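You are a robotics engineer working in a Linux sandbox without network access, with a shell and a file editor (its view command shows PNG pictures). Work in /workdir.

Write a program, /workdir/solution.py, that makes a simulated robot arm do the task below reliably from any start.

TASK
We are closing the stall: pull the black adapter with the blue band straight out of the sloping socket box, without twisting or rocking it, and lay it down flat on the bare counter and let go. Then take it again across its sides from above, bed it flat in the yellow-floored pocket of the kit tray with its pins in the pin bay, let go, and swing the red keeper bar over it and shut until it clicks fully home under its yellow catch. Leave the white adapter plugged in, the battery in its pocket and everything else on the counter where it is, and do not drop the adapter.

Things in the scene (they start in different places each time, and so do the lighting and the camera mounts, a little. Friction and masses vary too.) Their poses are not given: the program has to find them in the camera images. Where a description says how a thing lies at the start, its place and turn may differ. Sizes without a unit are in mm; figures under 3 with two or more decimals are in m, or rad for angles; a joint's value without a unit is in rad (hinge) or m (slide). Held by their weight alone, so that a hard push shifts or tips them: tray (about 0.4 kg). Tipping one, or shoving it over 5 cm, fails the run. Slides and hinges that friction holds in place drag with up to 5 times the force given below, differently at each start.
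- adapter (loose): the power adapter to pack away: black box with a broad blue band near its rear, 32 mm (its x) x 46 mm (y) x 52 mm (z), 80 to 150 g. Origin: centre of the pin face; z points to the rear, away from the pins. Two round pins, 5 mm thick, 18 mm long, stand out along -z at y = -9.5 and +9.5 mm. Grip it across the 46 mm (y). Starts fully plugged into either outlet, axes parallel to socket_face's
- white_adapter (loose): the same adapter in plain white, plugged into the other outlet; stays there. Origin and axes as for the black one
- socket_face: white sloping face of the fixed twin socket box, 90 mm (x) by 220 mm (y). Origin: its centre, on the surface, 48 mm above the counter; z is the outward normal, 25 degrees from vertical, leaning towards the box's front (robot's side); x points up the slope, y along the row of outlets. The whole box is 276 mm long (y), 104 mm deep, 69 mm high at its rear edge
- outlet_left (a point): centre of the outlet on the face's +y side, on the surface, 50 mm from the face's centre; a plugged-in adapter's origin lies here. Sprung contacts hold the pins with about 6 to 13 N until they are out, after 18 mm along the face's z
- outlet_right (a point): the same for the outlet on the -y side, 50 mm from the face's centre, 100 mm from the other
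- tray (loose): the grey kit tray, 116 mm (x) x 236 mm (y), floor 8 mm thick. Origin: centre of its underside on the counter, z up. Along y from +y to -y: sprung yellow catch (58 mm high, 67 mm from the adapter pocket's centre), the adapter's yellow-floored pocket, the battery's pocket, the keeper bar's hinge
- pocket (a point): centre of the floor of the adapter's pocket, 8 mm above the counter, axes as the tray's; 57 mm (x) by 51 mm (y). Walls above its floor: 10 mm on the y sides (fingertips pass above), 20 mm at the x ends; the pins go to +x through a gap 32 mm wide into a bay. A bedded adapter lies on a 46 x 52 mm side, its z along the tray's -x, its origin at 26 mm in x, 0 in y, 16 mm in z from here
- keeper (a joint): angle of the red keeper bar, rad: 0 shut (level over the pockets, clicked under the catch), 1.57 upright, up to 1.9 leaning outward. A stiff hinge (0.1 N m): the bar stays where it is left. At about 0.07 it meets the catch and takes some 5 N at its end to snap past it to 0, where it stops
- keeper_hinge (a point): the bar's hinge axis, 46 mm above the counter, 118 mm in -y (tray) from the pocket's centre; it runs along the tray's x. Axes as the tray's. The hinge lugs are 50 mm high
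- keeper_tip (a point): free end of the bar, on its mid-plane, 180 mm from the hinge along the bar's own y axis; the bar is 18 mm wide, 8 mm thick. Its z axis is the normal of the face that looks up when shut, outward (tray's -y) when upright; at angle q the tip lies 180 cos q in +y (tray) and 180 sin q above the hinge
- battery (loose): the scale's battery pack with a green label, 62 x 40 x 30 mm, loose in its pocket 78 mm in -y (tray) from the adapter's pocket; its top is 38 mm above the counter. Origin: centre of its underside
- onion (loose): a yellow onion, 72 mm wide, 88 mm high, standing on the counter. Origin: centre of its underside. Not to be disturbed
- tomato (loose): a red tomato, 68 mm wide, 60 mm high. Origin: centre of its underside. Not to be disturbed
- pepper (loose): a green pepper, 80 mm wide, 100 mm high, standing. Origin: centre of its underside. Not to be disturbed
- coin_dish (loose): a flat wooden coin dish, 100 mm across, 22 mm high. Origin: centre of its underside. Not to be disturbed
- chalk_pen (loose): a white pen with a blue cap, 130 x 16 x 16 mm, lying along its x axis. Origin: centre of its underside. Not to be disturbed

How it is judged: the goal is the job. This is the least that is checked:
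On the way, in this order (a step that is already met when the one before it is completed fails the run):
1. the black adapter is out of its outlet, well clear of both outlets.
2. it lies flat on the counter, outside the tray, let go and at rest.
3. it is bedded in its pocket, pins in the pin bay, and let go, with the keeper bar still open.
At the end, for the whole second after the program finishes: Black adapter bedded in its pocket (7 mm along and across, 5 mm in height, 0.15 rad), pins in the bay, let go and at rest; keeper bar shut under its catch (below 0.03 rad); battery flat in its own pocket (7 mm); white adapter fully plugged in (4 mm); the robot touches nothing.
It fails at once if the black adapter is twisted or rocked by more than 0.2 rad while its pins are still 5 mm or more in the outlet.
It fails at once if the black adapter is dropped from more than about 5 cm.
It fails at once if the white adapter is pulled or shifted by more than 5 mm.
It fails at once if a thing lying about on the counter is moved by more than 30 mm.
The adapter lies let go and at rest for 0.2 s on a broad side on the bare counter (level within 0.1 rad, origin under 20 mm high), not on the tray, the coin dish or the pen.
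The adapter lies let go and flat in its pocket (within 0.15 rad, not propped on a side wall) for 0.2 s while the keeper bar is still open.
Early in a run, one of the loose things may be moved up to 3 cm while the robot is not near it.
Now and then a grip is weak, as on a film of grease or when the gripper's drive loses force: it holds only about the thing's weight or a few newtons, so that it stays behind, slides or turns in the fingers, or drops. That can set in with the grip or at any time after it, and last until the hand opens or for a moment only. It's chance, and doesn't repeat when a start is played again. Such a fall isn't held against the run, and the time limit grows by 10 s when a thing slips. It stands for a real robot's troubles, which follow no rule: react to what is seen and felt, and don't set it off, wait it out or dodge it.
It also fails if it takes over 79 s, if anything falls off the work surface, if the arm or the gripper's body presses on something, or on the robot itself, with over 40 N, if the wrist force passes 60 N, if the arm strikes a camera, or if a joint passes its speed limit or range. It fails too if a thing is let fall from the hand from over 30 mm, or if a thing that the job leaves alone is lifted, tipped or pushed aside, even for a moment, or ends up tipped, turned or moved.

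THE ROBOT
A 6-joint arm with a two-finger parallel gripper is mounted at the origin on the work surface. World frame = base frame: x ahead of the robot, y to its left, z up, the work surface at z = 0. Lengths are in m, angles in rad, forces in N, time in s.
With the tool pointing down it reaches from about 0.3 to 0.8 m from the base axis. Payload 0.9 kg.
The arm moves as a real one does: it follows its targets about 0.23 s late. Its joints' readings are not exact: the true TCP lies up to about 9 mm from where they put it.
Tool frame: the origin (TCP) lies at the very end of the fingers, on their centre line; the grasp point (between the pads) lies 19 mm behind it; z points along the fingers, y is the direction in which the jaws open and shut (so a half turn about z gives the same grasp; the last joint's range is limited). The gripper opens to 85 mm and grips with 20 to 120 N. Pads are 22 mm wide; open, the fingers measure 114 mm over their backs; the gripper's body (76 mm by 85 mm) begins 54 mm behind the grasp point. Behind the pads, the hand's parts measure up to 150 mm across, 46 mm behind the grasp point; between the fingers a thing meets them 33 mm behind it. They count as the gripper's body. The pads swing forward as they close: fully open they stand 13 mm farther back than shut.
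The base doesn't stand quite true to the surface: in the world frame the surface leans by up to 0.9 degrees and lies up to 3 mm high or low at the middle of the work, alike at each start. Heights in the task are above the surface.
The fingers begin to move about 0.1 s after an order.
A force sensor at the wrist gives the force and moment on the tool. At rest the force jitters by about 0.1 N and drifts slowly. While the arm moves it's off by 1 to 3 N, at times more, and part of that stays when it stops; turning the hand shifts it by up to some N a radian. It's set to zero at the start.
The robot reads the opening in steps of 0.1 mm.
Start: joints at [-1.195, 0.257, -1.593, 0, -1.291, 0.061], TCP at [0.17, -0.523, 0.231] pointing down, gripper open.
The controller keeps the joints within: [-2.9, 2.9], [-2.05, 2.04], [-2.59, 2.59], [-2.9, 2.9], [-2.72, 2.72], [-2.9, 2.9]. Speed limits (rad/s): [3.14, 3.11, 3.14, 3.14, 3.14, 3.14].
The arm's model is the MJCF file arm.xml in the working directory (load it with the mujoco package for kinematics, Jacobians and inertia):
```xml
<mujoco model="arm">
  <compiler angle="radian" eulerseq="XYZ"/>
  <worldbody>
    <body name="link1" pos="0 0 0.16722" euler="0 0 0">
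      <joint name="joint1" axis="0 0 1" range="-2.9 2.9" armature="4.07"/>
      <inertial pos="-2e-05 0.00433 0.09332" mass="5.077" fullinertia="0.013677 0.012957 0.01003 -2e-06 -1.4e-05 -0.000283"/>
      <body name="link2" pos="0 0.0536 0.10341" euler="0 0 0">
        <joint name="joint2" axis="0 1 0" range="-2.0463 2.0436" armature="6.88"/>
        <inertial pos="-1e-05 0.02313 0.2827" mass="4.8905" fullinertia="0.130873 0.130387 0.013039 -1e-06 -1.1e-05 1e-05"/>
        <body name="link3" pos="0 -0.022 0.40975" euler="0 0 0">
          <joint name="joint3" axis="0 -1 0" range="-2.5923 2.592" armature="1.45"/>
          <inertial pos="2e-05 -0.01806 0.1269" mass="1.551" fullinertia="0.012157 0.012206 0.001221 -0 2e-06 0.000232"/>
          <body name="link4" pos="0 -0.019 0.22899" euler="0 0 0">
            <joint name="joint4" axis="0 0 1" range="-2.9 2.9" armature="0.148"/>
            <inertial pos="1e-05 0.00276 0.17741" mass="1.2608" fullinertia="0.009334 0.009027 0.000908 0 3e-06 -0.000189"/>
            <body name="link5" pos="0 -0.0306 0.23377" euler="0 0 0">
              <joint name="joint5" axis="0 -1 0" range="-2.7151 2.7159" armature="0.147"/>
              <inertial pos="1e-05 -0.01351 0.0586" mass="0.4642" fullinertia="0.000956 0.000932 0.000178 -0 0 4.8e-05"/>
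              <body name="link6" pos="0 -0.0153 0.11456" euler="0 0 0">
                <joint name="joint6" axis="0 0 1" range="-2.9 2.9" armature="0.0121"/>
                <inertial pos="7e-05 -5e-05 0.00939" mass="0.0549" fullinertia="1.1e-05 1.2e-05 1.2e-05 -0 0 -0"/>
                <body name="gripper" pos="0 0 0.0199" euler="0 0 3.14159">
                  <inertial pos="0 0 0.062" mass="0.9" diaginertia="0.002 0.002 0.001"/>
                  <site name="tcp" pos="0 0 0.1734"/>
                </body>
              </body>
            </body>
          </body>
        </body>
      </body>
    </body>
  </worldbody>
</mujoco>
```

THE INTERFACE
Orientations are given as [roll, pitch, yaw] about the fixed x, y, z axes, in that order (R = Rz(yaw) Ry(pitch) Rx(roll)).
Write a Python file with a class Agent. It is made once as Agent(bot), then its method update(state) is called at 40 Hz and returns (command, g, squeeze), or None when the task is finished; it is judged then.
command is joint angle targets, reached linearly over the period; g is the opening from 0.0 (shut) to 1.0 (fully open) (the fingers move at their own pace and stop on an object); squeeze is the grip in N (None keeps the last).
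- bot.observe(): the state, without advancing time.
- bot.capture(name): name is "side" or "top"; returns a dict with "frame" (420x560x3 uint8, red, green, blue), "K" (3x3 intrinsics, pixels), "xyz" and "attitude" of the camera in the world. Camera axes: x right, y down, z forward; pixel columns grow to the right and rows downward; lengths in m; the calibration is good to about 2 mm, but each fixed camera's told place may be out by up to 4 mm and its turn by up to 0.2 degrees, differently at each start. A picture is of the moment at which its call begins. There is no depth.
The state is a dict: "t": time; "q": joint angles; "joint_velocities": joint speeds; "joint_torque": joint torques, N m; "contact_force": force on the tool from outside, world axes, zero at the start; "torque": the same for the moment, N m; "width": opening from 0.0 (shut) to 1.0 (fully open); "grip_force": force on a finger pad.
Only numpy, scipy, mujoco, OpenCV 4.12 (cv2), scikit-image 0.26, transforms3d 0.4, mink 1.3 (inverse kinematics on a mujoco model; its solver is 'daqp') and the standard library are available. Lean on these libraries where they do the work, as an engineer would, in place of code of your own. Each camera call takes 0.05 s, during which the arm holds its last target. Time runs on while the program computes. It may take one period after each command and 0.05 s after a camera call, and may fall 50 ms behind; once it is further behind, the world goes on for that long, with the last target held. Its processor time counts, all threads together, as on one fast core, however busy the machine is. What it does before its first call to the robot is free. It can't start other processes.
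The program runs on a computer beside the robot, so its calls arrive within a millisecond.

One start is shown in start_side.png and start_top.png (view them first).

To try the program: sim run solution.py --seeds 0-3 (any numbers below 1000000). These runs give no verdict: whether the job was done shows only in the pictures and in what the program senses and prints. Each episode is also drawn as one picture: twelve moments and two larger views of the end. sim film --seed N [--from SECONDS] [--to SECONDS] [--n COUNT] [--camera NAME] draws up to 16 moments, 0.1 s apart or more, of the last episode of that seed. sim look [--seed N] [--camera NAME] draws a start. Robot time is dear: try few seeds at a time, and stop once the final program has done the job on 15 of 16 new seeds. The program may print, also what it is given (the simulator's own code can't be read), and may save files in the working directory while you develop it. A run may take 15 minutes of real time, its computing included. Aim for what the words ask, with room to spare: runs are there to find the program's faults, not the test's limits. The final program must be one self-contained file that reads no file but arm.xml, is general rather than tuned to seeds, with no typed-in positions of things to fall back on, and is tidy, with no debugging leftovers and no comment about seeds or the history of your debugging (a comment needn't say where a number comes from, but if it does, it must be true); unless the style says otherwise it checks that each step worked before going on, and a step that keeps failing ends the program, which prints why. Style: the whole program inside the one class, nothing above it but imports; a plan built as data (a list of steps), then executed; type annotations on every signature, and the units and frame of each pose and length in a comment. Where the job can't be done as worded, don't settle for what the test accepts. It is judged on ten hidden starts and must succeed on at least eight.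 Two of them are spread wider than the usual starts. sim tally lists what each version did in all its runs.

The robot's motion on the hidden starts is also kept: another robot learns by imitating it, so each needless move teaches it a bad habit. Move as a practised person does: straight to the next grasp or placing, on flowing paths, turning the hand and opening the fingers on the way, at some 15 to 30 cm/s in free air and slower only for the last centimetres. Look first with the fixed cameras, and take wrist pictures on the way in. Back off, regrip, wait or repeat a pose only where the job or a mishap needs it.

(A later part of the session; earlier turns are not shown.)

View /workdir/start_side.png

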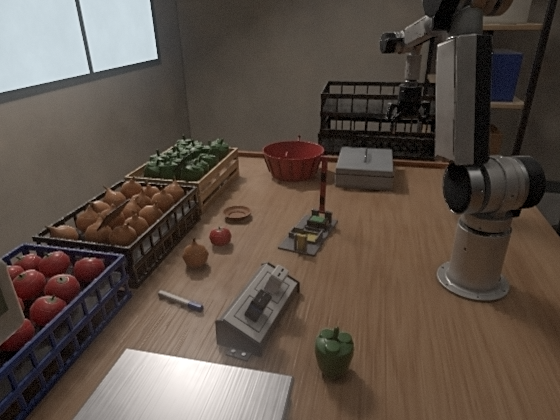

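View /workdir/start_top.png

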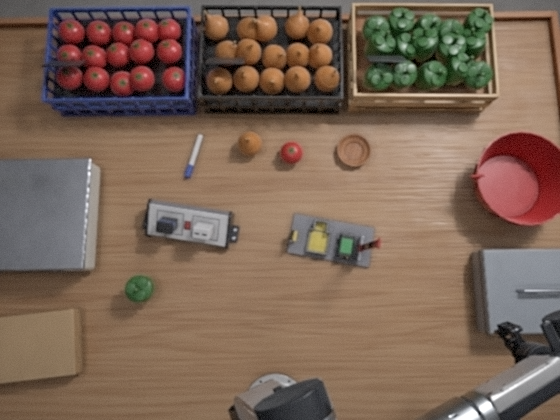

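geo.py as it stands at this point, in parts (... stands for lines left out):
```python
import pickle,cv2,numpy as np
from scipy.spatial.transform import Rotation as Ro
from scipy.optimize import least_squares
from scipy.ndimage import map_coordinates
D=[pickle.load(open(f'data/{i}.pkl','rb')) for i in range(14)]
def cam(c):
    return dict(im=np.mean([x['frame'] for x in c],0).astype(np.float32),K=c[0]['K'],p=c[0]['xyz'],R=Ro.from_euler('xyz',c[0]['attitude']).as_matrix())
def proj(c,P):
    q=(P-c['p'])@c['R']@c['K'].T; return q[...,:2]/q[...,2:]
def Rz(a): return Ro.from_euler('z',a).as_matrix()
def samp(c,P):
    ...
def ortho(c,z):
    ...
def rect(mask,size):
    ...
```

```bash
cd /workdir; cat > solution.py <<'E'
import itertools
from collections import Counter, deque
from typing import Any, Callable, Generator, NamedTuple, Optional, Sequence

import cv2
import mink
import mujoco
import numpy as np
from scipy.optimize import least_squares
from scipy.spatial.transform import Rotation


class Agent:
    """Unplugs the black adapter, lays it down, beds it in the tray and shuts the keeper bar.

    Units are m, rad, N and s. Positions are in the world frame, with z = 0 on the counter,
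    unless a comment names another frame. Three kinds of pose are used:
      hand pose    [x, y, z, yaw, tilt]: the grasp point, the heading of the hand, and the lean of
                   the fingers from straight down towards that heading. The jaws stay level.
      ground pose  [x, y, yaw]: a thing that stands on the counter (socket box, tray).
      Body         the adapter: the centre of its box, and its own axes as matrix columns.
    """

    class Fault(Exception):
        """A step did not have the effect it should have had."""

    class Step(NamedTuple):
        name: str
        action: Callable[[], Generator]
        recovery: Callable[[], Generator]  # run after a fault; returns the step to go on with

    class Body(NamedTuple):
        centre: np.ndarray  # m, world
        axes: np.ndarray  # rotation, adapter to world

    class View(NamedTuple):
        image: np.ndarray  # red, green, blue as floats
        matrix: np.ndarray  # 3 x 4, world (m) to pixels
        eye: np.ndarray  # m, world
        focal: float  # pixels
        hidden: np.ndarray  # true where the arm may cover the scene

    Pose = np.ndarray  # a hand pose
    Path = Sequence[tuple[np.ndarray, float]]  # hand poses, each with the speed (m/s) towards it
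    Task = Generator[None, None, Any]  # yields once per control period

    # The arm.
    PERIOD = 0.025  # s
    LAG = 0.15  # s, first-order part of the arm's lateness
    DELAY_TICKS = 4  # periods between a target and the first response to it
    READING_OFFSET = np.array([0.0, 0.0, 0.0055])  # m, world: TCP as read minus TCP over the counter
    GRASP_DEPTH = 0.019  # m, tool z: from the grasp point to the TCP
    FULL_OPENING = 0.085  # m
    FINGER_THICKNESS = 0.0075  # m, tool y, at the tip
    FREE, NEAR, CREEP = 0.28, 0.12, 0.015  # m/s: in free air, close to things, expecting contact
    TURN_RATE, JOINT_RATE = 1.3, 1.7  # rad/s: of the hand, of any joint
    BLEND_TICKS = 19  # periods over which a path's corners are rounded
    SQUEEZE = 70.0  # N
    TOUCH_FORCE, BUMP_FORCE = 3.0, 25.0  # N
    UP = np.array([0.0, 0.0, 1.0, 0.0, 0.0])  # a hand pose's step of 1 m upwards
    MAX_FAULTS = 4  # of any one step

    # The things.
    HALF = np.array([0.016, 0.023, 0.026])  # m, adapter frame: half sizes of its box
    BAND_Z, BAND_HALF = 0.013, 0.004  # m, adapter z: the blue band's place from the centre, half width
    PIN_LENGTH = 0.018  # m
    FACE_HALF = np.array([0.045, 0.110, 0.0])  # m, face frame
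    FACE_HEIGHT, FACE_SLOPE = 0.048, np.radians(25.0)  # m over the counter, rad
    OUTLET_Y = 0.050  # m, face frame
    TRAY_HALF = np.array([0.058, 0.118, 0.004])  # m, tray frame
    POCKET = np.array([-0.012, 0.036, 0.008])  # m, tray frame: centre of the pocket's floor
    HINGE = POCKET + [0.0, -0.118, 0.038]  # m, tray frame
    LABEL = POCKET + [0.0, -0.078, 0.030]  # m, tray frame: the battery's green label
    SIDE_WALL, END_WALL = 0.010, 0.020  # m over the pocket's floor
    BAR_LENGTH, BAR_HALF_WIDTH, BAR_HALF_THICKNESS = 0.180, 0.009, 0.004  # m

    # The map of the counter: rows run along world x, columns along world y.
    MAP_CORNER, MAP_SHAPE, CELL = np.array([0.15, -0.60]), (175, 300), 0.004  # m, cells, m

    def __init__(self, bot: Any) -> None:
        self.bot = bot
        model = mujoco.MjModel.from_xml_path("arm.xml")
        self.arm = mink.Configuration(model)
        self.reach_task = mink.FrameTask("tcp", "site", 1.0, 0.3, lm_damping=1e-2)
        self.limits = [mink.ConfigurationLimit(model)]
        self.joint_range = model.jnt_range[:, 1].copy()  # rad, the same either way

        self.state = bot.observe()
        self.targets = deque([np.array(self.state["q"])] * (self.DELAY_TICKS + 1), self.DELAY_TICKS + 1)
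        self.wrenches = deque(maxlen=24)  # recent force (N) and moment (N m), world
        self.pose = self._hand_pose(self.state["q"])  # the hand pose being commanded
        self.opening, self.squeeze = self.FULL_OPENING, 20.0  # m, N
        self.holding = False

        self.first_views: dict[str, Agent.View] = {}
        self.side_shift = np.zeros(2)  # pixels that bring the side camera into line with the top one
        self.box = self.tray = np.zeros(3)  # ground poses
        self.keeper = 0.0  # rad
        self.clearance = np.zeros(self.MAP_SHAPE)  # m from each map cell to the nearest thing
        self.adapter = self.outlet = self.Body(np.zeros(3), np.eye(3))  # now, and when plugged in
        self.grasp = self.pose  # the hand pose in which the adapter was last taken
        self.released = self.pose  # the hand pose in which it was last let go
        self.hand_shift: Optional[np.ndarray] = None  # m, world: place by the arm minus place as seen

        self.plan = [
            self.Step("survey", self._survey, self._start_over),
            self.Step("take", self._take, self._recover),
            self.Step("lay down", self._lay_down, self._recover),
            self.Step("check lying", self._check_lying, self._recover),
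            self.Step("take again", self._take_again, self._recover),
            self.Step("bed", self._bed, self._recover),
            self.Step("check bedded", self._check_bedded, self._recover),
            self.Step("shut keeper", self._shut_keeper, self._recover_keeper),
        ]
        self.runner = self._execute()

    # ------------------------------------------------------------------ running the plan

    def update(self, state: dict) -> Optional[tuple[np.ndarray, float, float]]:
        self.state = state
        self.wrenches.append(np.r_[state["contact_force"], state["torque"]])
        try:
            next(self.runner)
        except StopIteration:
            return None
        target = self._solve(self.pose, self.targets[-1])[0]
        lead = (target - self.targets[-1]) * self.LAG / self.PERIOD
        self.targets.append(target)
        # The lead cancels the arm's lag; the correction works against the friction in its joints.
        correction = np.clip(self.targets[0] - self.state["q"], -0.005, 0.005)
        command = np.clip(target + lead + correction, -self.joint_range, self.joint_range)
        return command, self.opening / self.FULL_OPENING, self.squeeze

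    def _execute(self) -> Task:
        names = [step.name for step in self.plan]
        faults: Counter = Counter()
        index, recovering = 0, False
        while index < len(self.plan):
            step = self.plan[index]
            try:
                if recovering:
                    index, recovering = names.index((yield from step.recovery())), False
                else:
                    yield from step.action()
                    index += 1
            except self.Fault as fault:
                print(f"{self.state['t']:.1f} s, {step.name}: {fault}")
                faults[step.name] += 1
                if faults[step.name] >= self.MAX_FAULTS:
                    print(f"Giving up: '{step.name}' keeps failing.")
                    return
                recovering = True
        print(f"{self.state['t']:.1f} s: the adapter is bedded and the keeper bar is shut.")

    # ------------------------------------------------------------------ the steps

    def _survey(self) -> Task:
        """Finds the socket box, the black adapter, the tray and the keeper bar."""
        self.side_shift = np.zeros(2)
        top, side = self._look("top"), self._look("side")
        self.box = self._find_box(top)
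        self.tray = self._find_tray(top)
        self.keeper = self._find_keeper(top)
        self.adapter = self.outlet = self._find_black_outlet(top)
        self.side_shift = self._find_side_shift(side)
        self.first_views = {"top": top, "side": side._replace(matrix=self._shifted(side.matrix))}
        self.clearance = self._map_clearance(top)
        yield

    def _take(self) -> Task:
        """Grips the adapter, wherever it is, so that a turn about the jaws will lay it flat."""
        plugged = self._is_plugged(self.adapter)
        grasps = self._grasp_choices(plugged)
        paths = (self._approach(grasp, 0.07 if plugged else 0.05) for grasp in grasps)
        path = next((path for path in paths if self._trace(path)[2]), None)
        if path is None:
            raise self.Fault("the adapter is out of reach")
        self.opening = 0.070
        if (yield from self._move(path, touch=8.0)):
            raise self.Fault("the fingers met something on the way to the adapter")
        if plugged:
            self._look_round()
            yield from self._centre_jaws()
        yield from self._grip()

    def _lay_down(self) -> Task:
        """Draws the adapter out along its pins, or lifts it, and lays it flat on the bare counter."""
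        if self._is_plugged(self.adapter):
            out = np.r_[self.outlet.axes[:, 2], 0.0, 0.0]
            path = [(self.pose + (self.PIN_LENGTH + 0.004) * out, 0.05), (self.pose + 0.085 * out, 0.18)]
        else:
            path = [(self.pose + max(0.15 - self.pose[2], 0.0) * self.UP, self.NEAR)]
        path = self._route_to_counter(path)
        if not (yield from self._move(path, touch=self.TOUCH_FORCE, feel_from=len(path) - 2)):
            raise self.Fault("the adapter did not meet the counter")
        yield from self._let_go(0.070)

    def _check_lying(self) -> Task:
        """Draws the hand back just far enough to see the adapter and the tray in one picture."""
        yield from self._move(self._retreat(self.released, self.targets[-1]))
        top = self._look("top")
        self.tray = self._find_tray(top, self.tray)
        heading = self._pin_heading(self.adapter) + self.released[3] - self.grasp[3]
        expected = self._lying(self.released[:2], heading, 0.0)
        seen, misfit = self._fit_adapter({"top": top}, expected, free=(0, 1, 5))
        jaws = expected.axes[:, 1]
        across = (expected.centre - seen.centre) @ jaws
        turned = self._wrap(self._pin_heading(seen) - heading)
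        if misfit > 0.3 or abs(across) > 0.015 or abs(turned) > 0.15:
            raise self.Fault("the adapter does not lie as it was put down")
        # The jaws had the adapter centred, so along them it shows how arm and camera disagree.
        self.hand_shift = across * jaws
        self.adapter = self._lying(seen.centre[:2], heading + turned / 2, 0.0)
        if not self._is_ready(self.adapter):
            raise self.Fault("the adapter does not yet lie in line with the pocket")

    def _take_again(self) -> Task:
        """Grips the lying adapter from above, high enough for the fingertips to clear the pocket."""
        point = self.adapter.centre + self.hand_shift + [0.0, 0.0, 0.014]
        grasp = np.r_[point, self._pin_heading(self.adapter), 0.0]
        self.opening = 0.066
        if (yield from self._move(self._approach(grasp, 0.035), touch=8.0)):
            raise self.Fault("the fingers met something on the way to the adapter")
        yield from self._grip()

    def _bed(self) -> Task:
        """Lowers the adapter into the pocket, stepping aside from any wall that it lands on."""
        seat = self._seat()
        turn = self._wrap(self.tray[2] - self._pin_heading(self.adapter))
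        offset = self._yaw(turn) @ (self.grasp[:3] - self.hand_shift - self.adapter.centre)
        goal = np.r_[seat.centre + offset + self.hand_shift, self.grasp[3] + turn, 0.0]
        height = 0.085 + offset[2] + self.HALF[0]  # m: carries the adapter over the catch
        path = [(np.r_[self.pose[:2], height, self.pose[3:]], 0.2), (np.r_[goal[:2], height, goal[3:]], 0.22),
                (goal + (self.END_WALL + 0.007) * self.UP, self.NEAR)]
        for _ in range(5):
            path.append((goal - 0.004 * self.UP, self.CREEP))
            touch = yield from self._move(path, touch=self.TOUCH_FORCE, feel_from=len(path) - 2)
            above = self._hand_pose(self.state["q"])[2] - goal[2]
            if touch is None or above < self.SIDE_WALL / 2:
                yield from self._let_go(0.062)
                return
            if above > self.END_WALL + 0.006:
                break
            axis = self._yaw(self.tray[2])[:, 0 if above > (self.SIDE_WALL + self.END_WALL) / 2 else 1]
            goal[:3] -= 0.003 * np.sign(touch @ axis) * axis
            path = [(self.pose + 0.004 * self.UP, 0.04), (goal + (above + 0.005) * self.UP, 0.02)]
        raise self.Fault("the adapter does not go into the pocket")

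    def _check_bedded(self) -> Task:
        """Moves behind the keeper bar, from where the top camera sees into the pocket."""
        yield from self._go_behind_bar()
        top = self._look("top")
        self.tray = self._find_tray(top, self.tray)
        seen, misfit = self._fit_adapter({"top": top}, self._seat(), free=(0, 1, 5))
        if misfit > 0.4 or not self._is_bedded(seen):
            raise self.Fault("the adapter is not bedded in its pocket")

    def _shut_keeper(self) -> Task:
        """Sweeps the bar down with the shut fingertips and presses it past the catch."""
        rest = self._rest_wrench()[2]
        # Sliding towards the hinge while the bar is steep presses the tray down instead of along.
        angles = np.linspace(self.keeper, 0.11, 14)
        radii = np.interp(angles, [0.5, self.keeper], [0.148, 0.166])
        path = [(self._on_bar(angle, radius), 0.17) for angle, radius in zip(angles, radii)]
        home = self._on_bar(0.0, radii[-1])
        path.append((home - 0.003 * self.UP, self.CREEP))
        yield from self._move(path, until=lambda: self.state["contact_force"][2] - rest > 18.0)
        above = self._hand_pose(self.state["q"])[2] - home[2]
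        pressed = max(wrench[2] for wrench in self.wrenches) - rest
        yield from self._move([(self.pose + 0.08 * self.UP, 0.2)])
        if above > 0.004:
            raise self.Fault(f"the bar stopped {1000 * above:.0f} mm short of home")
        if pressed < 4.0:
            raise self.Fault("the fingers did not feel the bar")

    # ------------------------------------------------------------------ recovering from faults

    def _start_over(self) -> Task:
        yield from self._wait(0.2)
        return "survey"

    def _recover(self) -> Task:
        """Finds out where the adapter is, and names the step that takes it on from there."""
        if self.holding and self._has_grip():
            return "lay down"
        self.holding = False
        self.opening = max(self._width(), 0.062) if self._width() > 0.02 else 0.0
        yield from self._search()
        if self._is_plugged(self.adapter):
            return "take"
        if self._is_standing(self.adapter):
            yield from self._topple()
            yield from self._search()
        if self._is_bedded(self.adapter) and self.hand_shift is not None:
            return "check bedded"
        return "take again" if self._is_ready(self.adapter) else "take"

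    def _recover_keeper(self) -> Task:
        yield from self._go_to_viewpoint(0.0)
        top = self._look("top")
        self.tray = self._find_tray(top, self.tray)
        self.keeper = max(self._find_keeper(top), 0.15)
        yield from self._go_behind_bar()
        return "shut keeper"

    def _search(self) -> Task:
        """Looks for the adapter: first in its outlet, then with the arm drawn out of the way."""
        if self._is_plugged(self.adapter):
            yield from self._wait(0.2)
            seen, misfit = self._fit_adapter(self._look_twice(), self.outlet, free=(2,), own_axes=True)
            if misfit < 0.25 and self._is_plugged(seen):
                self.adapter = seen
                return
        bearing = np.arctan2(self.pose[1], self.pose[0])
        for turn in (0.0, -0.7, 0.7):
            yield from self._go_to_viewpoint(bearing + turn)
            views = self._look_twice()
            self.tray = self._find_tray(views["top"], self.tray)
            seen = self._find_adapter(views)
            if seen is not None:
                self.adapter = seen
                return
        raise self.Fault("the adapter is nowhere to be seen")

    def _go_to_viewpoint(self, bearing: float) -> Task:
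        """Draws the hand up and in towards the base, at a bearing (rad, world) from it."""
        goal = np.array([0.29 * np.cos(bearing), 0.29 * np.sin(bearing), 0.20, bearing, 0.0])
        yield from self._move(self._travel(goal))

    def _topple(self) -> Task:
        """Rolls an adapter that stands on a narrow side over onto a broad one with a fingertip."""
        centre, axes = self.adapter
        ways = [sign * axes[:, 0] for sign in (1.0, -1.0)]
        way = max(ways, key=lambda way: self._room(centre[:2] + np.outer([-0.03, 0.07], way[:2])).min())
        yaw = np.arctan2(way[1], way[0]) + np.pi / 2
        yaw = self.pose[3] + self._wrap(2 * (yaw - self.pose[3])) / 2
        width, height = 2 * self.HALF[0], 2 * centre[2] - 0.010  # m, from the far lower edge to the fingertip
        path = []
        for angle in np.linspace(0.0, 1.0, 6):
            along = self.HALF[0] - self.FINGER_THICKNESS - width * np.cos(angle) + height * np.sin(angle)
            level = width * np.sin(angle) + height * np.cos(angle) + self.GRASP_DEPTH
            path.append((np.r_[centre[:2] + along * way[:2], level, yaw, 0.0], 0.06))
        start = path[0][0] - np.r_[0.010 * way[:2], 0.0, 0.0, 0.0]
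        self.opening = 0.0
        yield from self._move([*self._approach(start, 0.04), *path], touch=8.0)

    # ------------------------------------------------------------------ planning hand poses

    def _grasp_choices(self, plugged: bool) -> list[Pose]:
        """Hand poses across the adapter's 46 mm, best first."""
        centre, axes = self.adapter
        heading, pitch = self._pin_heading(self.adapter), self._pitch(self.adapter)
        upper = self._yaw(heading) @ [np.sin(pitch), 0.0, np.cos(pitch)]  # the side that will lie on top
        point = centre + (0.010 * upper + 0.003 * axes[:, 2] if plugged else 0.012 * upper)
        if self.hand_shift is not None and not plugged:
            point = point + self.hand_shift
        bearing = np.arctan2(centre[1], centre[0])
        yaw = bearing + self._wrap(heading - bearing)
        # With the pins towards the base the hand stays unturned, and so leans the other way.
        yaw, sense = (yaw, 1.0) if abs(yaw - bearing) < 2.4 else (yaw - np.sign(yaw - bearing) * np.pi, -1.0)
        return [np.r_[point, yaw, -sense * share * pitch] for share in (0.65, 0.55, 0.45, 0.35)]

    def _route_to_counter(self, lift: Path) -> Path:
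        """Extends a lift to the handiest bare place where the adapter can lie in line with the pocket."""
        heading = self._pin_heading(self.adapter)
        sense = np.sign(np.cos(self.grasp[3] - heading))
        yaw = np.clip(self.grasp[3] + self._wrap(self.tray[2] - heading), -2.3, 2.3)
        tilt = self.grasp[4] + sense * self._pitch(self.adapter)
        places = np.mgrid[0.38:0.68:0.01, -0.35:0.40:0.01].reshape(2, -1).T
        # m, along and across the pocket: the ground under the adapter, the hand and its way back
        footprint = np.array([(x, y) for x in (-0.02, 0.02, 0.04) for y in (-0.04, 0.0, 0.04)]
                             + [(x, y) for x in (-0.10, -0.06, -0.03) for y in (-0.045, 0.0, 0.045)])
        room = self._room(places[:, None] + footprint @ self._yaw(self.tray[2])[:2, :2].T).min(axis=1)
        to_pocket = np.linalg.norm(places - self._on_tray(self.POCKET)[:2], axis=1)
        to_hinge = np.linalg.norm(places - self._on_tray(self.HINGE)[:2], axis=1)
        cost = (np.linalg.norm(places - self.pose[:2], axis=1) + 1.5 * to_pocket
                + 15.0 * np.maximum(0.035 - room, 0.0) + 5.0 * np.maximum(0.20 - to_hinge, 0.0))
        for index in np.argsort(cost)[:120:2]:
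            if room[index] < 0.008:
                continue
            goal = np.r_[places[index], self.HALF[0] + 0.010, yaw, tilt]
            path = [*lift, (goal + 0.095 * self.UP, self.FREE), (goal + 0.013 * self.UP, 0.16),
                    (goal - 0.014 * self.UP, self.CREEP)]
            if self._trace([*path, *self._drawn_back(goal, 0.09)])[2]:
                return path
        raise self.Fault("there is no bare place to lay the adapter")

    def _drawn_back(self, pose: Pose, distance: float) -> Path:
        """Slides the open fingers off the adapter and on towards the base by a distance (m)."""
        back = -np.r_[pose[:2] / np.linalg.norm(pose[:2]), 0.0, 0.0, 0.0]
        end = pose + distance * back + 0.055 * self.UP
        end[4] /= 2
        return [(pose - 0.035 * np.r_[self._tool_axes(pose)[:, 2], 0.0, 0.0], 0.16), (end, 0.2)]

    def _retreat(self, pose: Pose, joints: np.ndarray) -> Path:
        """The shortest way back from a hand pose that uncovers the adapter for the top camera."""
        top = self.first_views["top"]
        corners = self._corners(np.array([0.034, 0.026, 0.0])) @ self._yaw(pose[3]).T + np.r_[pose[:2], 0.032]
        columns, rows = self._project(top, corners).astype(int).T
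        for distance in np.arange(0.05, 0.20, 0.01):
            path = self._drawn_back(pose, distance)
            joints = self._solve(path[-1][0], joints)[0]
            if not self._arm_mask(top, joints)[rows, columns].any():
                break
        return path

    def _travel(self, goal: Pose) -> Path:
        """A way through free air to a hand pose, over the things on the counter and the keeper bar."""
        start, span = self.pose, goal - self.pose
        length = np.linalg.norm(span[:2])
        if length < 0.16 and start[2] > 0.06 and goal[2] < 0.10 and abs(span[3]) < 0.4:
            return [(goal, 0.2)]
        path = []
        if start[2] < 0.15:
            path.append((start - (0.16 - start[2]) * np.r_[self._tool_axes(start)[:, 2], 0.0, 0.0], 0.2))
        tip = self._on_bar(self.keeper, self.BAR_LENGTH)
        share = (tip[:2] - start[:2]) @ span[:2] / max(length ** 2, 1e-6)
        if np.linalg.norm((start + np.clip(share, 0.0, 1.0) * span - tip)[:2]) < 0.13:
            for part in np.clip(share + np.array([-0.12, 0.12]) / max(length, 1e-3), 0.0, 1.0):
                via = start + part * span
                via[2] = max(via[2], tip[2] + 0.03)
                path.append((via, self.FREE))
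        if goal[2] < 0.12:
            path.append((np.r_[goal[:2], 0.15, goal[3:]], self.FREE))
        return [*path, (goal, self.FREE)]

    def _approach(self, goal: Pose, standoff: float) -> Path:
        """A way to a hand pose whose last stretch (m) runs along the fingers."""
        before = goal - standoff * np.r_[self._tool_axes(goal)[:, 2], 0.0, 0.0]
        return [*self._travel(before), (goal, self.NEAR)]

    def _on_bar(self, angle: float, radius: float) -> Pose:
        """The hand pose whose fingertip touches the bar's outer face at a radius (m) from the hinge."""
        along = radius * np.cos(angle) - self.BAR_HALF_THICKNESS * np.sin(angle) - self.FINGER_THICKNESS
        level = radius * np.sin(angle) + self.BAR_HALF_THICKNESS * np.cos(angle) + self.GRASP_DEPTH
        return np.r_[self._on_tray(self.HINGE + [0.0, along, level]), self.tray[2], 0.0]

    # ------------------------------------------------------------------ moving and feeling

    def _go_behind_bar(self) -> Task:
        """Rises over the tip of the keeper bar, shutting the fingers, and comes down behind it."""
        outward = np.r_[self._yaw(self.tray[2]) @ [0.0, -1.0, 0.0], 0.0, 0.0]
        goal = self._on_bar(self.keeper, 0.166) + 0.020 * outward
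        over = max(goal[2] + 0.040, 0.15)
        tip = self._on_bar(self.keeper, self.BAR_LENGTH)
        path = [(np.r_[self.pose[:2], max(self.pose[2], 0.16), self.pose[3:]], 0.25),
                (np.r_[(tip - 0.055 * outward)[:2], over, goal[3:]], self.FREE),
                (np.r_[(goal + 0.005 * outward)[:2], over, goal[3:]], 0.22), (goal, self.NEAR)]
        yield from self._move(path, shut_above=0.10)

    def _move(self, path: Path, touch: Optional[float] = None, feel_from: int = 0,
              until: Optional[Callable[[], bool]] = None, shut_above: float = np.inf) -> Task:
        """Follows a path with rounded corners, and stops short on contact.

        touch is the upward force (N) that counts as contact, from the stretch to path[feel_from] on;
        until is a further reason to stop; above the height shut_above (m) the fingers shut.
        Returns None at the path's end, else the place of the contact (m, world, from the hand).
        """
        poses, times, _ = self._trace(path)
        kernel = np.hanning(self.BLEND_TICKS + 2)[1:-1]
        margin = self.BLEND_TICKS * self.PERIOD
        clock = np.arange(self.PERIOD - margin, times[-1] + margin, self.PERIOD)
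        samples = np.array([np.convolve(np.interp(clock, times, column), kernel / kernel.sum(), "valid")
                            for column in poses.T]).T
        samples = np.vstack([samples, [poses[-1]] * self.DELAY_TICKS])
        waypoint = path[feel_from - 1][0] if feel_from else self.pose
        feel_time = times[np.abs(poses - waypoint).sum(axis=1).argmin()] + (margin if feel_from else 0.0)
        for tick, sample in enumerate(samples):
            speed = np.linalg.norm(sample[:3] - self.pose[:3]) / self.PERIOD
            self.pose = sample
            if sample[2] > shut_above:
                self.opening = 0.0
            yield
            change = self.wrenches[-1] - self._rest_wrench()
            felt = touch is not None and tick * self.PERIOD > feel_time and change[2] > touch + 25.0 * speed
            if self.holding and not self._has_grip():
                yield from self._brake(samples[tick:])
                raise self.Fault("the adapter slipped out of the fingers")
            if felt or (until is not None and until()):
                self.pose = np.r_[self._hand_pose(self.state["q"])[:3], sample[3:]] + 0.0012 * self.UP
                return self._contact_place(change)
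            if np.linalg.norm(change[:3]) > self.BUMP_FORCE:
                self.pose = self._hand_pose(self.state["q"])
                self.pose[:3] += 0.003 * change[:3] / np.linalg.norm(change[:3])
                raise self.Fault("the hand bumped into something")
        return None

    def _brake(self, samples: np.ndarray) -> Task:
        """Slows to a stop along the hand poses that were still to come."""
        for place in np.cumsum(np.linspace(1.0, 0.0, 8)):
            self.pose = np.array([np.interp(place, np.arange(len(samples)), column) for column in samples.T])
            yield

    def _wait(self, seconds: float) -> Task:
        for _ in range(round(seconds / self.PERIOD)):
            yield

    def _centre_jaws(self) -> Task:
        """Closes slowly on the plugged adapter, and steps towards the pad that is still free."""
        jaws = self._tool_axes(self.pose)[:, 1]
        rest = np.mean(list(self.wrenches)[-3:], axis=0)[:3]
        self.opening = 0.064
        while self.opening > 2 * self.HALF[1] - 0.003:
            self.opening -= 0.036 * self.PERIOD
            yield
            push = (self.state["contact_force"] - rest) @ jaws
            gap = self._width() - 2 * self.HALF[1]
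            if abs(push) > 1.5 and gap > 0.002:
                self.opening = self._width()
                start, step = self.pose, np.r_[np.sign(push) * gap / 2 * jaws, 0.0, 0.0]
                for share in np.linspace(0.0, 1.0, 9)[1:]:
                    self.pose = start + share * step
                    yield
                return

    def _grip(self) -> Task:
        self.opening, self.squeeze = 0.0, self.SQUEEZE
        widths = deque(maxlen=4)
        for tick in range(50):
            yield
            widths.append(self._width())
            if tick > 6 and np.ptp(widths) < 0.0004:
                break
        if not self._has_grip():
            raise self.Fault(f"the fingers shut to {1000 * self._width():.0f} mm, not on the adapter's sides")
        self.grasp, self.holding = self._hand_pose(self.state["q"]), True

    def _let_go(self, opening: float) -> Task:
        """Opens the fingers to an opening (m)."""
        self.opening, self.holding = opening, False
        for _ in range(40):
            if self._width() < 2 * self.HALF[1] + 0.001:
                self.released = self._hand_pose(self.state["q"])
            elif self._width() > opening - 0.008:
                return
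            yield
        raise self.Fault("the fingers did not open")

    def _width(self) -> float:
        """The opening of the fingers, m."""
        return self.state["width"] * self.FULL_OPENING

    def _has_grip(self) -> bool:
        return -0.008 < self._width() - 2 * self.HALF[1] < 0.012

    def _rest_wrench(self) -> np.ndarray:
        """What the force sensor has read of late (N and N m, world)."""
        return np.median(self.wrenches, axis=0)

    def _contact_place(self, wrench: np.ndarray) -> np.ndarray:
        """Where a wrench (N and N m, world) acts under the hand: m, world, from the tool's axis."""
        force, moment = wrench[:3], wrench[3:]
        drop = -0.19  # m, world z: from the force sensor to the underside of the held adapter
        return np.array([drop * force[0] - moment[1], drop * force[1] + moment[0], 0.0]) / max(force[2], 1.0)

    # ------------------------------------------------------------------ kinematics

    @staticmethod
    def _wrap(angle: float) -> float:
        return (angle + np.pi) % (2 * np.pi) - np.pi

    @staticmethod
    def _yaw(angle: float) -> np.ndarray:
        cos, sin = np.cos(angle), np.sin(angle)
        return np.array([[cos, -sin, 0.0], [sin, cos, 0.0], [0.0, 0.0, 1.0]])

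    @staticmethod
    def _tool_axes(pose: Pose) -> np.ndarray:
        """The rotation from tool to world."""
        return Rotation.from_euler("xyz", [np.pi, -pose[4], pose[3]]).as_matrix()

    def _hand_pose(self, joints: np.ndarray) -> Pose:
        self.arm.update(np.asarray(joints))
        tcp = self.arm.get_transform_frame_to_world("tcp", "site").as_matrix()
        near = joints[0] - joints[5]  # rad: picks the yaw's branch that goes with the last joint
        yaw = near + self._wrap(np.arctan2(tcp[0, 1], -tcp[1, 1]) - near)
        fingers = self._yaw(-yaw) @ tcp[:3, 2]
        point = tcp[:3, 3] - self.GRASP_DEPTH * tcp[:3, 2] - self.READING_OFFSET
        return np.r_[point, yaw, np.arctan2(fingers[0], -fingers[2])]

    def _solve(self, pose: Pose, seed: np.ndarray) -> tuple[np.ndarray, bool]:
        """The joint angles for a hand pose, near a seed, and whether they meet the pose."""
        axes = self._tool_axes(pose)
        tcp = pose[:3] + self.GRASP_DEPTH * axes[:, 2] + self.READING_OFFSET
        self.reach_task.set_target(mink.SE3.from_rotation_and_translation(mink.SO3.from_matrix(axes), tcp))
        self.arm.update(seed)
        for _ in range(8):
            velocity = mink.solve_ik(self.arm, [self.reach_task], 1.0, "daqp", 1e-8, limits=self.limits)
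            self.arm.integrate_inplace(velocity, 1.0)
            if np.abs(self.reach_task.compute_error(self.arm)).max() < 2e-5:
                return self.arm.q, True
        return self.arm.q, False

    def _trace(self, path: Path) -> tuple[np.ndarray, np.ndarray, bool]:
        """Hand poses along a path, their times (s), and whether the arm follows it with room to spare."""
        poses, times, joints, feasible = [self.pose], [0.0], self.targets[-1], True
        for goal, speed in path:
            start = poses[-1]
            distance, turn = np.linalg.norm((goal - start)[:3]), np.abs((goal - start)[3:]).max()
            count = int(max(distance / 0.04, turn / 0.15)) + 1
            for pose in np.linspace(start, goal, count + 1)[1:]:
                before, (joints, met) = joints, self._solve(pose, joints)
                elbow_and_wrist_bent = joints[2] < -0.4 and joints[4] < -0.2
                feasible &= met and elbow_and_wrist_bent and (np.abs(joints) < self.joint_range - 0.04).all()
                poses.append(pose)
                times.append(times[-1] + max(distance / speed / count, turn / self.TURN_RATE / count,
                                             np.abs(joints - before).max() / self.JOINT_RATE, 1e-6))
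        return np.array(poses), np.array(times), bool(feasible)

    # ------------------------------------------------------------------ the things' geometry

    @staticmethod
    def _corners(half: np.ndarray) -> np.ndarray:
        """The corners of a box with given half sizes, about its centre."""
        return np.unique(np.array(list(itertools.product((-1.0, 1.0), repeat=3))) * half, axis=0)

    def _on_tray(self, point: np.ndarray) -> np.ndarray:
        """A point of the tray frame in the world (m)."""
        return self._yaw(self.tray[2]) @ point + np.r_[self.tray[:2], 0.0]

    def _tray_outline(self, tray: np.ndarray) -> np.ndarray:
        """The corners (m, world) of the floor of a tray at a ground pose."""
        return self._corners(self.TRAY_HALF) @ self._yaw(tray[2]).T + np.r_[tray[:2], self.TRAY_HALF[2]]

    def _face_axes(self, box: np.ndarray) -> np.ndarray:
        """The rotation from the face of a socket box at a ground pose to the world."""
        return Rotation.from_euler("yz", [-self.FACE_SLOPE, box[2]]).as_matrix()

    def _face_outline(self, box: np.ndarray) -> np.ndarray:
        """The corners (m, world) of the white face of a socket box at a ground pose."""
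        return self._corners(self.FACE_HALF) @ self._face_axes(box).T + np.r_[box[:2], self.FACE_HEIGHT]

    def _lying(self, place: np.ndarray, heading: float, floor: float) -> Body:
        """The adapter on a broad side: centred on a place (m, world x and y), on a floor (m, world z)."""
        axes = Rotation.from_euler("yz", [-np.pi / 2, heading]).as_matrix()
        return self.Body(np.r_[place, floor + self.HALF[0]], axes)

    def _seat(self) -> Body:
        """The adapter as it is to lie in the pocket."""
        return self._lying(self._on_tray(self.POCKET)[:2], self.tray[2], self.POCKET[2])

    @staticmethod
    def _pin_heading(body: Body) -> float:
        """The direction in which the pins point, seen from above (rad, world)."""
        ahead = np.cross(body.axes[:, 1], [0.0, 0.0, 1.0])
        ahead *= -np.sign(ahead @ body.axes[:, 2]) or 1.0
        return float(np.arctan2(ahead[1], ahead[0]))

    @staticmethod
    def _pitch(body: Body) -> float:
        """How far the pins point below the level (rad)."""
        return float(np.arcsin(np.clip(body.axes[2, 2], -1.0, 1.0)))

    def _is_plugged(self, body: Body) -> bool:
        offset = (body.centre - self.outlet.centre) @ self.outlet.axes
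        in_line = body.axes[:, 2] @ self.outlet.axes[:, 2] > 0.97 and np.linalg.norm(offset[:2]) < 0.008
        return bool(in_line and -0.006 < offset[2] < self.PIN_LENGTH + 0.004)

    def _is_standing(self, body: Body) -> bool:
        return bool(abs(body.axes[2, 0]) < 0.4 and body.centre[2] < 0.04)

    def _is_bedded(self, body: Body) -> bool:
        seat = self._seat()
        return bool(np.abs((body.centre - seat.centre) @ seat.axes).max() < 0.005 and abs(body.axes[2, 0]) > 0.99
                    and abs(self._wrap(self._pin_heading(body) - self.tray[2])) < 0.15)

    def _is_ready(self, body: Body) -> bool:
        """Whether the adapter lies on the counter so that it can go to the pocket with hardly a turn."""
        flat = abs(body.axes[2, 0]) > 0.995 and abs(body.centre[2] - self.HALF[0]) < 0.003
        in_line = abs(self._wrap(self._pin_heading(body) - self.tray[2])) < 0.3
        return bool(flat and in_line and self.hand_shift is not None)

    # ------------------------------------------------------------------ pictures

    def _look(self, name: str) -> View:
        shot = self.bot.capture(name)
        to_camera = Rotation.from_euler("xyz", shot["attitude"]).as_matrix().T
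        matrix = shot["K"] @ np.c_[to_camera, -to_camera @ shot["xyz"]]
        view = self.View(shot["frame"].astype(np.float32), self._shifted(matrix) if name == "side" else matrix,
                         np.asarray(shot["xyz"]), shot["K"][0, 0], np.zeros(0))
        return view._replace(hidden=self._arm_mask(view, self.state["q"]))

    def _look_twice(self) -> dict[str, View]:
        return {name: self._look(name) for name in ("top", "side")}

    def _look_round(self) -> None:
        """Brings the tray's pose and the map up to date, in case something has been moved."""
        top, first = self._look("top"), self.first_views["top"]
        self.tray = self._find_tray(top, self.tray)
        merged = np.where(top.hidden[..., None], first.image, top.image)
        self.clearance = self._map_clearance(top._replace(image=merged))

    def _shifted(self, matrix: np.ndarray) -> np.ndarray:
        """The side camera's projection, brought into line with the top camera's."""
        return matrix + np.outer(np.r_[self.side_shift, 0.0], matrix[2])

    @staticmethod
    def _project(view: View, points: np.ndarray) -> np.ndarray:
        """Points (m, world) as pixels (column, row)."""
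        rays = points @ view.matrix[:, :3].T + view.matrix[:, 3]
        return rays[..., :2] / rays[..., 2:]

    def _arm_mask(self, view: View, joints: np.ndarray) -> np.ndarray:
        """The pixels that the arm may cover at given joint angles."""
        pose = self._hand_pose(joints)
        _, _, shoulder, elbow, forearm, wrist, flange, palm = self.arm.data.xpos.copy()
        _, jaws, fingers = self._tool_axes(pose).T
        knuckles = pose[:3] - 0.055 * fingers
        capsules = [(np.zeros(3), shoulder, 0.11), (shoulder, elbow, 0.085), (elbow, forearm, 0.075),
                    (forearm, wrist + 0.03 * self.arm.data.xmat[5, 1::3], 0.065), (wrist, flange, 0.04),
                    (palm, knuckles - 0.035 * fingers, 0.042),
                    (knuckles - 0.052 * jaws, knuckles + 0.052 * jaws, 0.024)]  # ends (m, world), radius (m)
        for side in (-jaws, jaws):
            tip = pose[:3] + 0.008 * fingers + (self._width() / 2 + 0.005) * side
            capsules.append((knuckles + 0.045 * side, tip, 0.014))
        mask = np.zeros(view.image.shape[:2], np.uint8)
        for start, end, radius in capsules:
            ends = np.array([start, end])
            depth = (ends @ view.matrix[2, :3] + view.matrix[2, 3]).min()
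            first, last = self._project(view, ends).round().astype(int).tolist()
            cv2.line(mask, first, last, 1, int(2 * radius * view.focal / depth))
        return mask > 0

    def _flatten(self, view: View, height: float) -> np.ndarray:
        """The picture laid onto the map, true for things at a height (m)."""
        to_world = np.array([[0.0, self.CELL, self.MAP_CORNER[0]], [self.CELL, 0.0, self.MAP_CORNER[1]],
                             [0.0, 0.0, height], [0.0, 0.0, 1.0]])
        return cv2.warpPerspective(view.image, view.matrix @ to_world, self.MAP_SHAPE[::-1],
                                   flags=cv2.INTER_LINEAR | cv2.WARP_INVERSE_MAP, borderMode=cv2.BORDER_REPLICATE)

    def _blobs(self, mask: np.ndarray, least_area: float) -> list[np.ndarray]:
        """The places (m, world x and y) of the cells of each blob on the map over an area (m^2)."""
        count, labels, stats, _ = cv2.connectedComponentsWithStats(mask.astype(np.uint8))
        return [np.argwhere(labels == label) * self.CELL + self.MAP_CORNER for label in range(1, count)
                if stats[label, cv2.CC_STAT_AREA] * self.CELL ** 2 > least_area]

    def _map_clearance(self, top: View) -> np.ndarray:
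        """The distance (m) from each map cell to the nearest one that is not bare counter."""
        logs = np.log(cv2.GaussianBlur(self._flatten(top, 0.0), (0, 0), 0.8) + 5.0)
        hue = np.diff(logs, axis=2)
        off_colour = np.linalg.norm(hue - np.median(hue[40:140:3, 60:240:3], axis=(0, 1)), axis=2) > 0.13
        edges = np.hypot(*np.gradient(logs[..., 1])) > 0.075
        busy = cv2.morphologyEx((off_colour | edges).astype(np.uint8), cv2.MORPH_OPEN, np.ones((2, 2), np.uint8))
        return cv2.distanceTransform(1 - busy, cv2.DIST_L2, 5) * self.CELL

    def _room(self, places: np.ndarray) -> np.ndarray:
        """The clearance (m) at places (m, world x and y)."""
        cells = np.clip(((places - self.MAP_CORNER) / self.CELL).round().astype(int), 0, np.array(self.MAP_SHAPE) - 1)
        return self.clearance[cells[..., 0], cells[..., 1]]

    # ------------------------------------------------------------------ finding the box and the tray

    def _fit_outline(self, view: View, feature: np.ndarray, outline: Callable[[np.ndarray], np.ndarray],
                     guess: np.ndarray) -> tuple[np.ndarray, float]:
        """Fits a convex thing's outline to the edges at which a feature image falls off outwards.

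        Returns its ground pose and the share of the outline that lies on such an edge.
        """
        fit = np.r_[guess, 0.0]  # the last entry is the outline's swelling by blur, pixels
        for reach in (5.0, 2.5, 2.0):  # pixels
            corners = self._project(view, outline(fit))
            hull = cv2.convexHull(corners.astype(np.float32), returnPoints=False).ravel()
            weights, normals = [], []  # each sample as a blend of corners, and its outward normal
            for first, last in zip(hull, np.roll(hull, -1)):
                edge = corners[last] - corners[first]
                length = np.linalg.norm(edge)
                for share in np.arange(2.5, length - 2.5, 1.5) / length:
                    weights.append(np.bincount([first, last], [1 - share, share], len(corners)))
                    normals.append([edge[1] / length, -edge[0] / length])
            weights, normals = np.array(weights), np.array(normals)
            steps = np.arange(-reach - 0.75, reach + 0.8, 0.25)
            probes = ((weights @ corners)[:, None] + steps[:, None] * normals[:, None]).astype(np.float32)
            profiles = cv2.remap(feature, probes, None, cv2.INTER_CUBIC)
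            seen = ~cv2.remap(view.hidden.astype(np.uint8), probes, None, cv2.INTER_NEAREST).any(axis=1)
            if seen.mean() < 0.3:
                return guess, 0.0
            falls, steps = profiles[:, :-6] - profiles[:, 6:], steps[3:-3]
            strength = falls.max(axis=1)
            near = np.abs(steps - steps[falls.argmax(axis=1), None]) < 1.5
            peaks = np.maximum(falls - 0.6 * strength[:, None], 0.0) * near + 1e-9
            edges = ((weights @ corners) * normals).sum(axis=1) + peaks @ steps / peaks.sum(axis=1)
            trust = seen * np.clip(strength / max(np.median(strength[seen]), 1e-6), 0.0, 1.0)

            def misses(trial: np.ndarray) -> np.ndarray:
                points = weights @ self._project(view, outline(trial))
                return trust * ((points * normals).sum(axis=1) + trial[3] - edges)

            result = least_squares(misses, fit, loss="cauchy", f_scale=0.4, x_scale="jac", ftol=1e-3)
            fit = result.x
        return fit[:3], float(np.mean((np.abs(result.fun) < 0.6) & (trust > 0.4)))

    def _find_box(self, top: View) -> np.ndarray:
        """The ground pose of the socket box, from its white face."""
        whiteness = self._flatten(top, self.FACE_HEIGHT).min(axis=2)
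        size = np.array([2 * self.FACE_HALF[0] * np.cos(self.FACE_SLOPE), 2 * self.FACE_HALF[1]])
        guesses = []
        for level in range(110, 230, 20):
            white = cv2.morphologyEx((whiteness > level).astype(np.uint8), cv2.MORPH_CLOSE, np.ones((3, 3), np.uint8))
            for cells in self._blobs(white, 0.4 * size.prod()):
                centre, sides, angle = cv2.minAreaRect((1000 * cells).astype(np.float32))
                yaw = self._wrap(2 * np.radians(angle + (90.0 if sides[0] > sides[1] else 0.0))) / 2
                guesses.append((np.abs(np.sort(sides) / 1000 - size).sum(), np.r_[np.array(centre) / 1000, yaw]))
        for _, guess in sorted(guesses, key=lambda pair: pair[0])[:4]:
            box, support = self._fit_outline(top, top.image.min(axis=2), self._face_outline, guess)
            if support > 0.7:
                return box
        raise self.Fault("the socket box is not in the picture")

    def _find_side_shift(self, side: View) -> np.ndarray:
        """The pixels by which the side camera sees the socket box away from where the top one has it."""
        box, support = self._fit_outline(side, side.image.min(axis=2), self._face_outline, self.box)
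        places = np.array([np.r_[box[:2], self.FACE_HEIGHT], np.r_[self.box[:2], self.FACE_HEIGHT]])
        return np.subtract(*self._project(side, places)) if support > 0.5 else np.zeros(2)

    def _find_black_outlet(self, top: View) -> Body:
        """The black adapter, plugged into the outlet over which the picture is darker."""
        axes, middle = self._face_axes(self.box), np.r_[self.box[:2], self.FACE_HEIGHT]
        centres = middle + np.array([[0.0, y, self.HALF[2]] for y in (self.OUTLET_Y, -self.OUTLET_Y)]) @ axes.T
        shades = [cv2.getRectSubPix(top.image, (9, 9), pixel.tolist()).mean() for pixel in self._project(top, centres)]
        if min(shades) > 0.7 * max(shades):
            raise self.Fault("neither outlet holds a black adapter")
        return self.Body(centres[np.argmin(shades)], axes)

    def _find_tray(self, top: View, last: Optional[np.ndarray] = None) -> np.ndarray:
        """The ground pose of the tray. If it is too much hidden, the last known pose stands."""
        red, green, blue = cv2.split(top.image)
        greyness = (blue - red) / (blue + red + 1.0)
        for guess in itertools.chain([] if last is None else [last], self._tray_guesses(top)):
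            tray, support = self._fit_outline(top, greyness, self._tray_outline, guess)
            if support > 0.65:
                return tray
        if last is None:
            raise self.Fault("the tray is not in the picture")
        return last

    def _tray_guesses(self, top: View) -> list[np.ndarray]:
        """Rough ground poses from pairs of a yellow floor and a green label the right way apart."""
        red, green, blue = cv2.split(self._flatten(top, self.POCKET[2]) + 5.0)
        yellow = ((green > 0.85 * red) & (green < 1.1 * red) & (blue < 0.68 * green)).astype(np.uint8)
        floors = self._blobs(cv2.morphologyEx(yellow, cv2.MORPH_OPEN, np.ones((3, 3), np.uint8)), 0.001)
        red, green, blue = cv2.split(self._flatten(top, self.LABEL[2]) + 5.0)
        labels = self._blobs((green > 1.25 * red) & (green > 1.15 * blue), 0.0006)
        guesses = []
        for floor, label in itertools.product(floors, labels):
            along = floor.mean(axis=0) - label.mean(axis=0)
            if abs(np.linalg.norm(along) - (self.POCKET - self.LABEL)[1]) < 0.015:
                for bay in (0.1, 0.0):  # rad: the yellow pin bay, if it shows, pulls the floor's centre aside
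                    yaw = np.arctan2(-along[0], along[1]) + bay
                    guesses.append(np.r_[label.mean(axis=0) - (self._yaw(yaw) @ self.LABEL)[:2], yaw])
        return guesses

    def _find_keeper(self, top: View) -> float:
        """The keeper bar's angle (rad): the one at which its outline holds the most red."""
        red, green, blue = cv2.split(top.image + 5.0)
        score = np.where((red > 1.55 * green) & (green < 1.25 * blue), 1.0, -0.5 * (red > 80.0))
        section = self._corners(np.array([self.BAR_HALF_WIDTH, 0.0, self.BAR_HALF_THICKNESS]))
        bar = np.vstack([section, section + [0.0, self.BAR_LENGTH, 0.0]])  # m, bar frame
        angles, scores = np.arange(0.0, 1.92, 0.02), []
        for turn in Rotation.from_euler("x", angles[:, None]).as_matrix():
            points = (bar @ turn.T + self.HINGE) @ self._yaw(self.tray[2]).T + np.r_[self.tray[:2], 0.0]
            mask = np.zeros(score.shape, np.uint8)
            cv2.fillConvexPoly(mask, cv2.convexHull((16 * self._project(top, points)).astype(np.int32)), 1, shift=4)
            scores.append(cv2.mean(score, mask)[0] * cv2.countNonZero(mask))
        return float(angles[np.argmax(scores)])

    # ------------------------------------------------------------------ finding the adapter

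    @staticmethod
    def _darkness(image: np.ndarray) -> np.ndarray:
        """1 where a picture is as dark as the adapter, 0 where it is no darker than a shadow."""
        return np.clip((0.64 - image[..., 0] / np.percentile(image[..., 0], 70)) / 0.18, 0.0, 1.0)

    def _render(self, view: View, body: Body, pixels: np.ndarray) -> tuple[np.ndarray, np.ndarray]:
        """How much of each pixel (2 x n) the adapter covers, and how brightly its band shows there."""
        marks = self._project(view, body.centre + np.vstack([np.zeros(3), 0.01 * body.axes.T]))
        to_pixels = (marks[1:] - marks[0]) / 0.01  # pixels per m along each of the adapter's axes
        outward = np.sign((view.eye - body.centre) @ body.axes)
        # The three faces turned to the camera, then the band on two of them (m, adapter frame).
        spans = np.array([[1, 2], [0, 2], [0, 1], [1, 2], [0, 2]])
        centres = (np.eye(3) * outward * self.HALF)[[0, 1, 2, 0, 1]]
        halves = self.HALF[spans]
        centres[3:, 2], halves[3:, 1] = self.BAND_Z, self.BAND_HALF
        sides = to_pixels[spans] * halves[..., None]
        normals = sides[:, ::-1, ::-1] * [1.0, -1.0]
        normals /= np.linalg.norm(normals, axis=2, keepdims=True) + 1e-9
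        extent = np.abs((sides * normals).sum(axis=2, keepdims=True)).astype(np.float32)
        middle = ((marks[0] + centres @ to_pixels)[:, None] * normals).sum(axis=2, keepdims=True)
        across = normals.astype(np.float32) @ pixels - middle.astype(np.float32)
        cover = (np.tanh(extent - across) + np.tanh(extent + across)).prod(axis=1) / 4
        light = 0.6 + 0.4 * (outward * body.axes[2])[:2]
        return np.minimum(cover[:3].sum(axis=0), 1.0), light @ cover[3:]

    def _misfits(self, views: dict[str, View], place: np.ndarray) -> Callable[[Body], np.ndarray]:
        """A function that compares an adapter near a place (m, world) with the pictures.

        The squares of its values add up to about 0 for a match, and to about 1 for no match.
        """
        patches = []
        for name, view in views.items():
            scale = view.focal / np.linalg.norm(place - view.eye)  # pixels per m
            radius, size = int(0.062 * scale), np.array(view.hidden.shape[::-1])
            column, row = np.clip(self._project(view, place).astype(int), radius, size - radius - 1)
            window = np.s_[row - radius:row + radius + 1, column - radius:column + radius + 1]
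            image, seen = view.image[window], ~view.hidden[window]
            blue = np.maximum(image[..., 2] - image[..., 0] - 12.0, 0.0)[seen]
            dark = self._darkness(image)[seen]
            backdrop = np.minimum(dark, self._darkness(self.first_views[name].image[window])[seen])
            pixels = np.mgrid[window][::-1, seen].astype(np.float32)
            weight = 1.0 / (0.05 * scale * np.sqrt(len(views)))
            patches.append((view, pixels, dark, backdrop, blue / blue.max(initial=25.0), weight))

        def misfits(body: Agent.Body) -> np.ndarray:
            parts = []
            for view, pixels, dark, backdrop, blue, weight in patches:
                cover, band = self._render(view, body, pixels)
                gain = np.clip(band @ blue / (band @ band + 1e-6), 0.7, 2.5)
                parts += [0.7 * weight * (cover + (1 - cover) * backdrop - dark), 2.0 * weight * (gain * band - blue)]
            return np.concatenate(parts)

        return misfits

    def _fit_adapter(self, views: dict[str, View], guess: Body, free: Sequence[int],
                     own_axes: bool = False) -> tuple[Body, float]:
        """Refines an adapter pose, and returns it with its misfit.

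        free picks from shifts along x, y, z and turns about them, in the world or the adapter's own axes.
        """
        misfits, frame = self._misfits(views, guess.centre), guess.axes if own_axes else np.eye(3)
        choice = np.diag([0.005] * 3 + [0.2] * 3)[list(free)]  # m and rad per unit of the search

        def moved(trial: np.ndarray) -> Agent.Body:
            shift, turn = ((trial - 10.0) @ choice).reshape(2, 3) @ frame.T
            return self.Body(guess.centre + shift, Rotation.from_rotvec(turn).as_matrix() @ guess.axes)

        result = least_squares(lambda trial: misfits(moved(trial)), np.full(len(free), 10.0), method="lm",
                               diff_step=2e-3, ftol=2e-3, max_nfev=12 * (len(free) + 1))
        return moved(result.x), float(2 * result.cost)

    def _find_adapter(self, views: dict[str, View]) -> Optional[Body]:
        """The adapter in any place and posture, or None if nothing in the pictures matches it."""
        top, first = views["top"], self.first_views["top"]
        fits = [self._fit_adapter(views, self.outlet, free=(2,), own_axes=True)]
        fits = [fit for fit in fits if self._is_plugged(fit[0])]
        fresh = (self._darkness(top.image) - self._darkness(first.image)).clip(0.0) * ~top.hidden
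        fresh += (top.image[..., 2] - top.image[..., 0] > 30) & (first.image[..., 2] - first.image[..., 0] < 15)
        heat = cv2.GaussianBlur(self._flatten(top._replace(image=fresh), 0.025), (0, 0), 4.0)
        for _ in range(2):
            cell = np.unravel_index(heat.argmax(), heat.shape)
            if heat[cell] < 0.25:
                break
            cv2.circle(heat, (int(cell[1]), int(cell[0])), 14, 0.0, -1)
            fits += self._fit_postures(views, np.r_[np.array(cell) * self.CELL + self.MAP_CORNER, 0.025])
        body, misfit = min(fits, key=lambda fit: fit[1], default=(None, np.inf))
        return body if misfit < 0.4 else None

    def _fit_postures(self, views: dict[str, View], point: np.ndarray) -> list[tuple[Body, float]]:
        """Fits the adapter near the top camera's line of sight through a point (m, world)."""
        sight = (views["top"].eye - point) / (views["top"].eye - point)[2]
        in_tray = np.abs((point[:2] - self.tray[:2]) @ self._yaw(self.tray[2])[:2, :2]) - self.TRAY_HALF[:2]
        in_box = np.abs((point[:2] - self.box[:2]) @ self._yaw(self.box[2])[:2, :2]) - [0.052, 0.138]
        bare = min(in_tray.max(), in_box.max()) > 0.03
        floors = [0.0] if bare else [0.0, 0.008, 0.025] if in_tray.max() < in_box.max() else [0.0, 0.025, 0.055]
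        # Turns (rad, about x and y) that put it on a broad side, a narrow side and its rear, with its half height.
        postures = [(0.0, -np.pi / 2, self.HALF[0]), (np.pi / 2, 0.0, self.HALF[1]), (np.pi, 0.0, self.HALF[2])]
        misfits = self._misfits(views, point + 0.5 * floors[-1] * sight)
        guesses = []
        for floor, (roll, pitch, half) in itertools.product(floors, postures):
            turns = Rotation.from_euler("xyz", [(roll, pitch, yaw) for yaw in np.arange(16) * np.pi / 8])
            bodies = [self.Body(point + (floor + half - point[2]) * sight, axes) for axes in turns.as_matrix()]
            guesses += sorted(((np.square(misfits(body)).sum(), body) for body in bodies), key=lambda pair: pair[0])[:2]
        best = [body for _, body in sorted(guesses, key=lambda pair: pair[0])[:6]]
        fits = sorted((self._fit_adapter(views, body, free=(0, 1, 5)) for body in best), key=lambda fit: fit[1])
        if not bare:  # it may be propped on something; a level posture is kept unless that fits clearly better
            propped = [self._fit_adapter(views, body, free=range(6)) for body, _ in fits[:2]]
            fits += [(body, 1.3 * misfit + 0.02) for body, misfit in propped]
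        return fits
E
cat > off.py <<'E'
import pickle,cv2,numpy as np,time,sys
from solution import Agent
np.set_printoptions(suppress=True,linewidth=200,precision=3)
class Bot:
    def __init__(s,d,st): s.d=d; s.st=st
    def observe(s): return s.st
    def capture(s,n): return s.d[n][0]
if __name__=='__main__':
  T=[]
  for i in range(14):
    d=pickle.load(open(f'data/{i}.pkl','rb')); a=Agent(Bot(d,d['st'])); t=time.process_time(); next(a._survey()); t1=time.process_time()
    g=a._grasp_choices(True); ok=[a._trace(a._approach(x,.07))[2] for x in g]; G=g[ok.index(True)]
    p=a._approach(G,.07); P,tt,_=a._trace(p)
    q=a.targets[-1]
    for x in P: q=a._solve(x,q)[0]
    a.pose=a.grasp=G; a.targets.append(q); t2=time.process_time(); out=np.r_[a.outlet.axes[:,2],0,0]
    path=a._route_to_counter([(G+.085*out,.1)]); t3=time.process_time(); S=path[-1][0]
    print(i,a.box,a.tray,round(a.keeper,2),a.side_shift,ok,S,f'{t1-t:.2f} {t3-t2:.2f} {tt[-1]:.1f}',a._fit_adapter(a.first_views,a.outlet,(2,),True)[1])
    im=a._flatten(a.first_views['top'],0); im[a.clearance==0]=im[a.clearance==0]*.5+[0,0,127]; im=im.astype(np.uint8).copy()
    c=((S[:2]-a.MAP_CORNER)/a.CELL).astype(int); cv2.circle(im,(int(c[1]),int(c[0])),7,(255,0,0),-1); T.append(im[::-1,::-1])
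  T+=[T[0]*0]*2
  cv2.imwrite('m.png',cv2.resize(np.vstack([np.hstack(T[i*4:i*4+4]) for i in range(4)])[...,::-1],None,fx=1.4,fy=1.4))
E
python off.py
```

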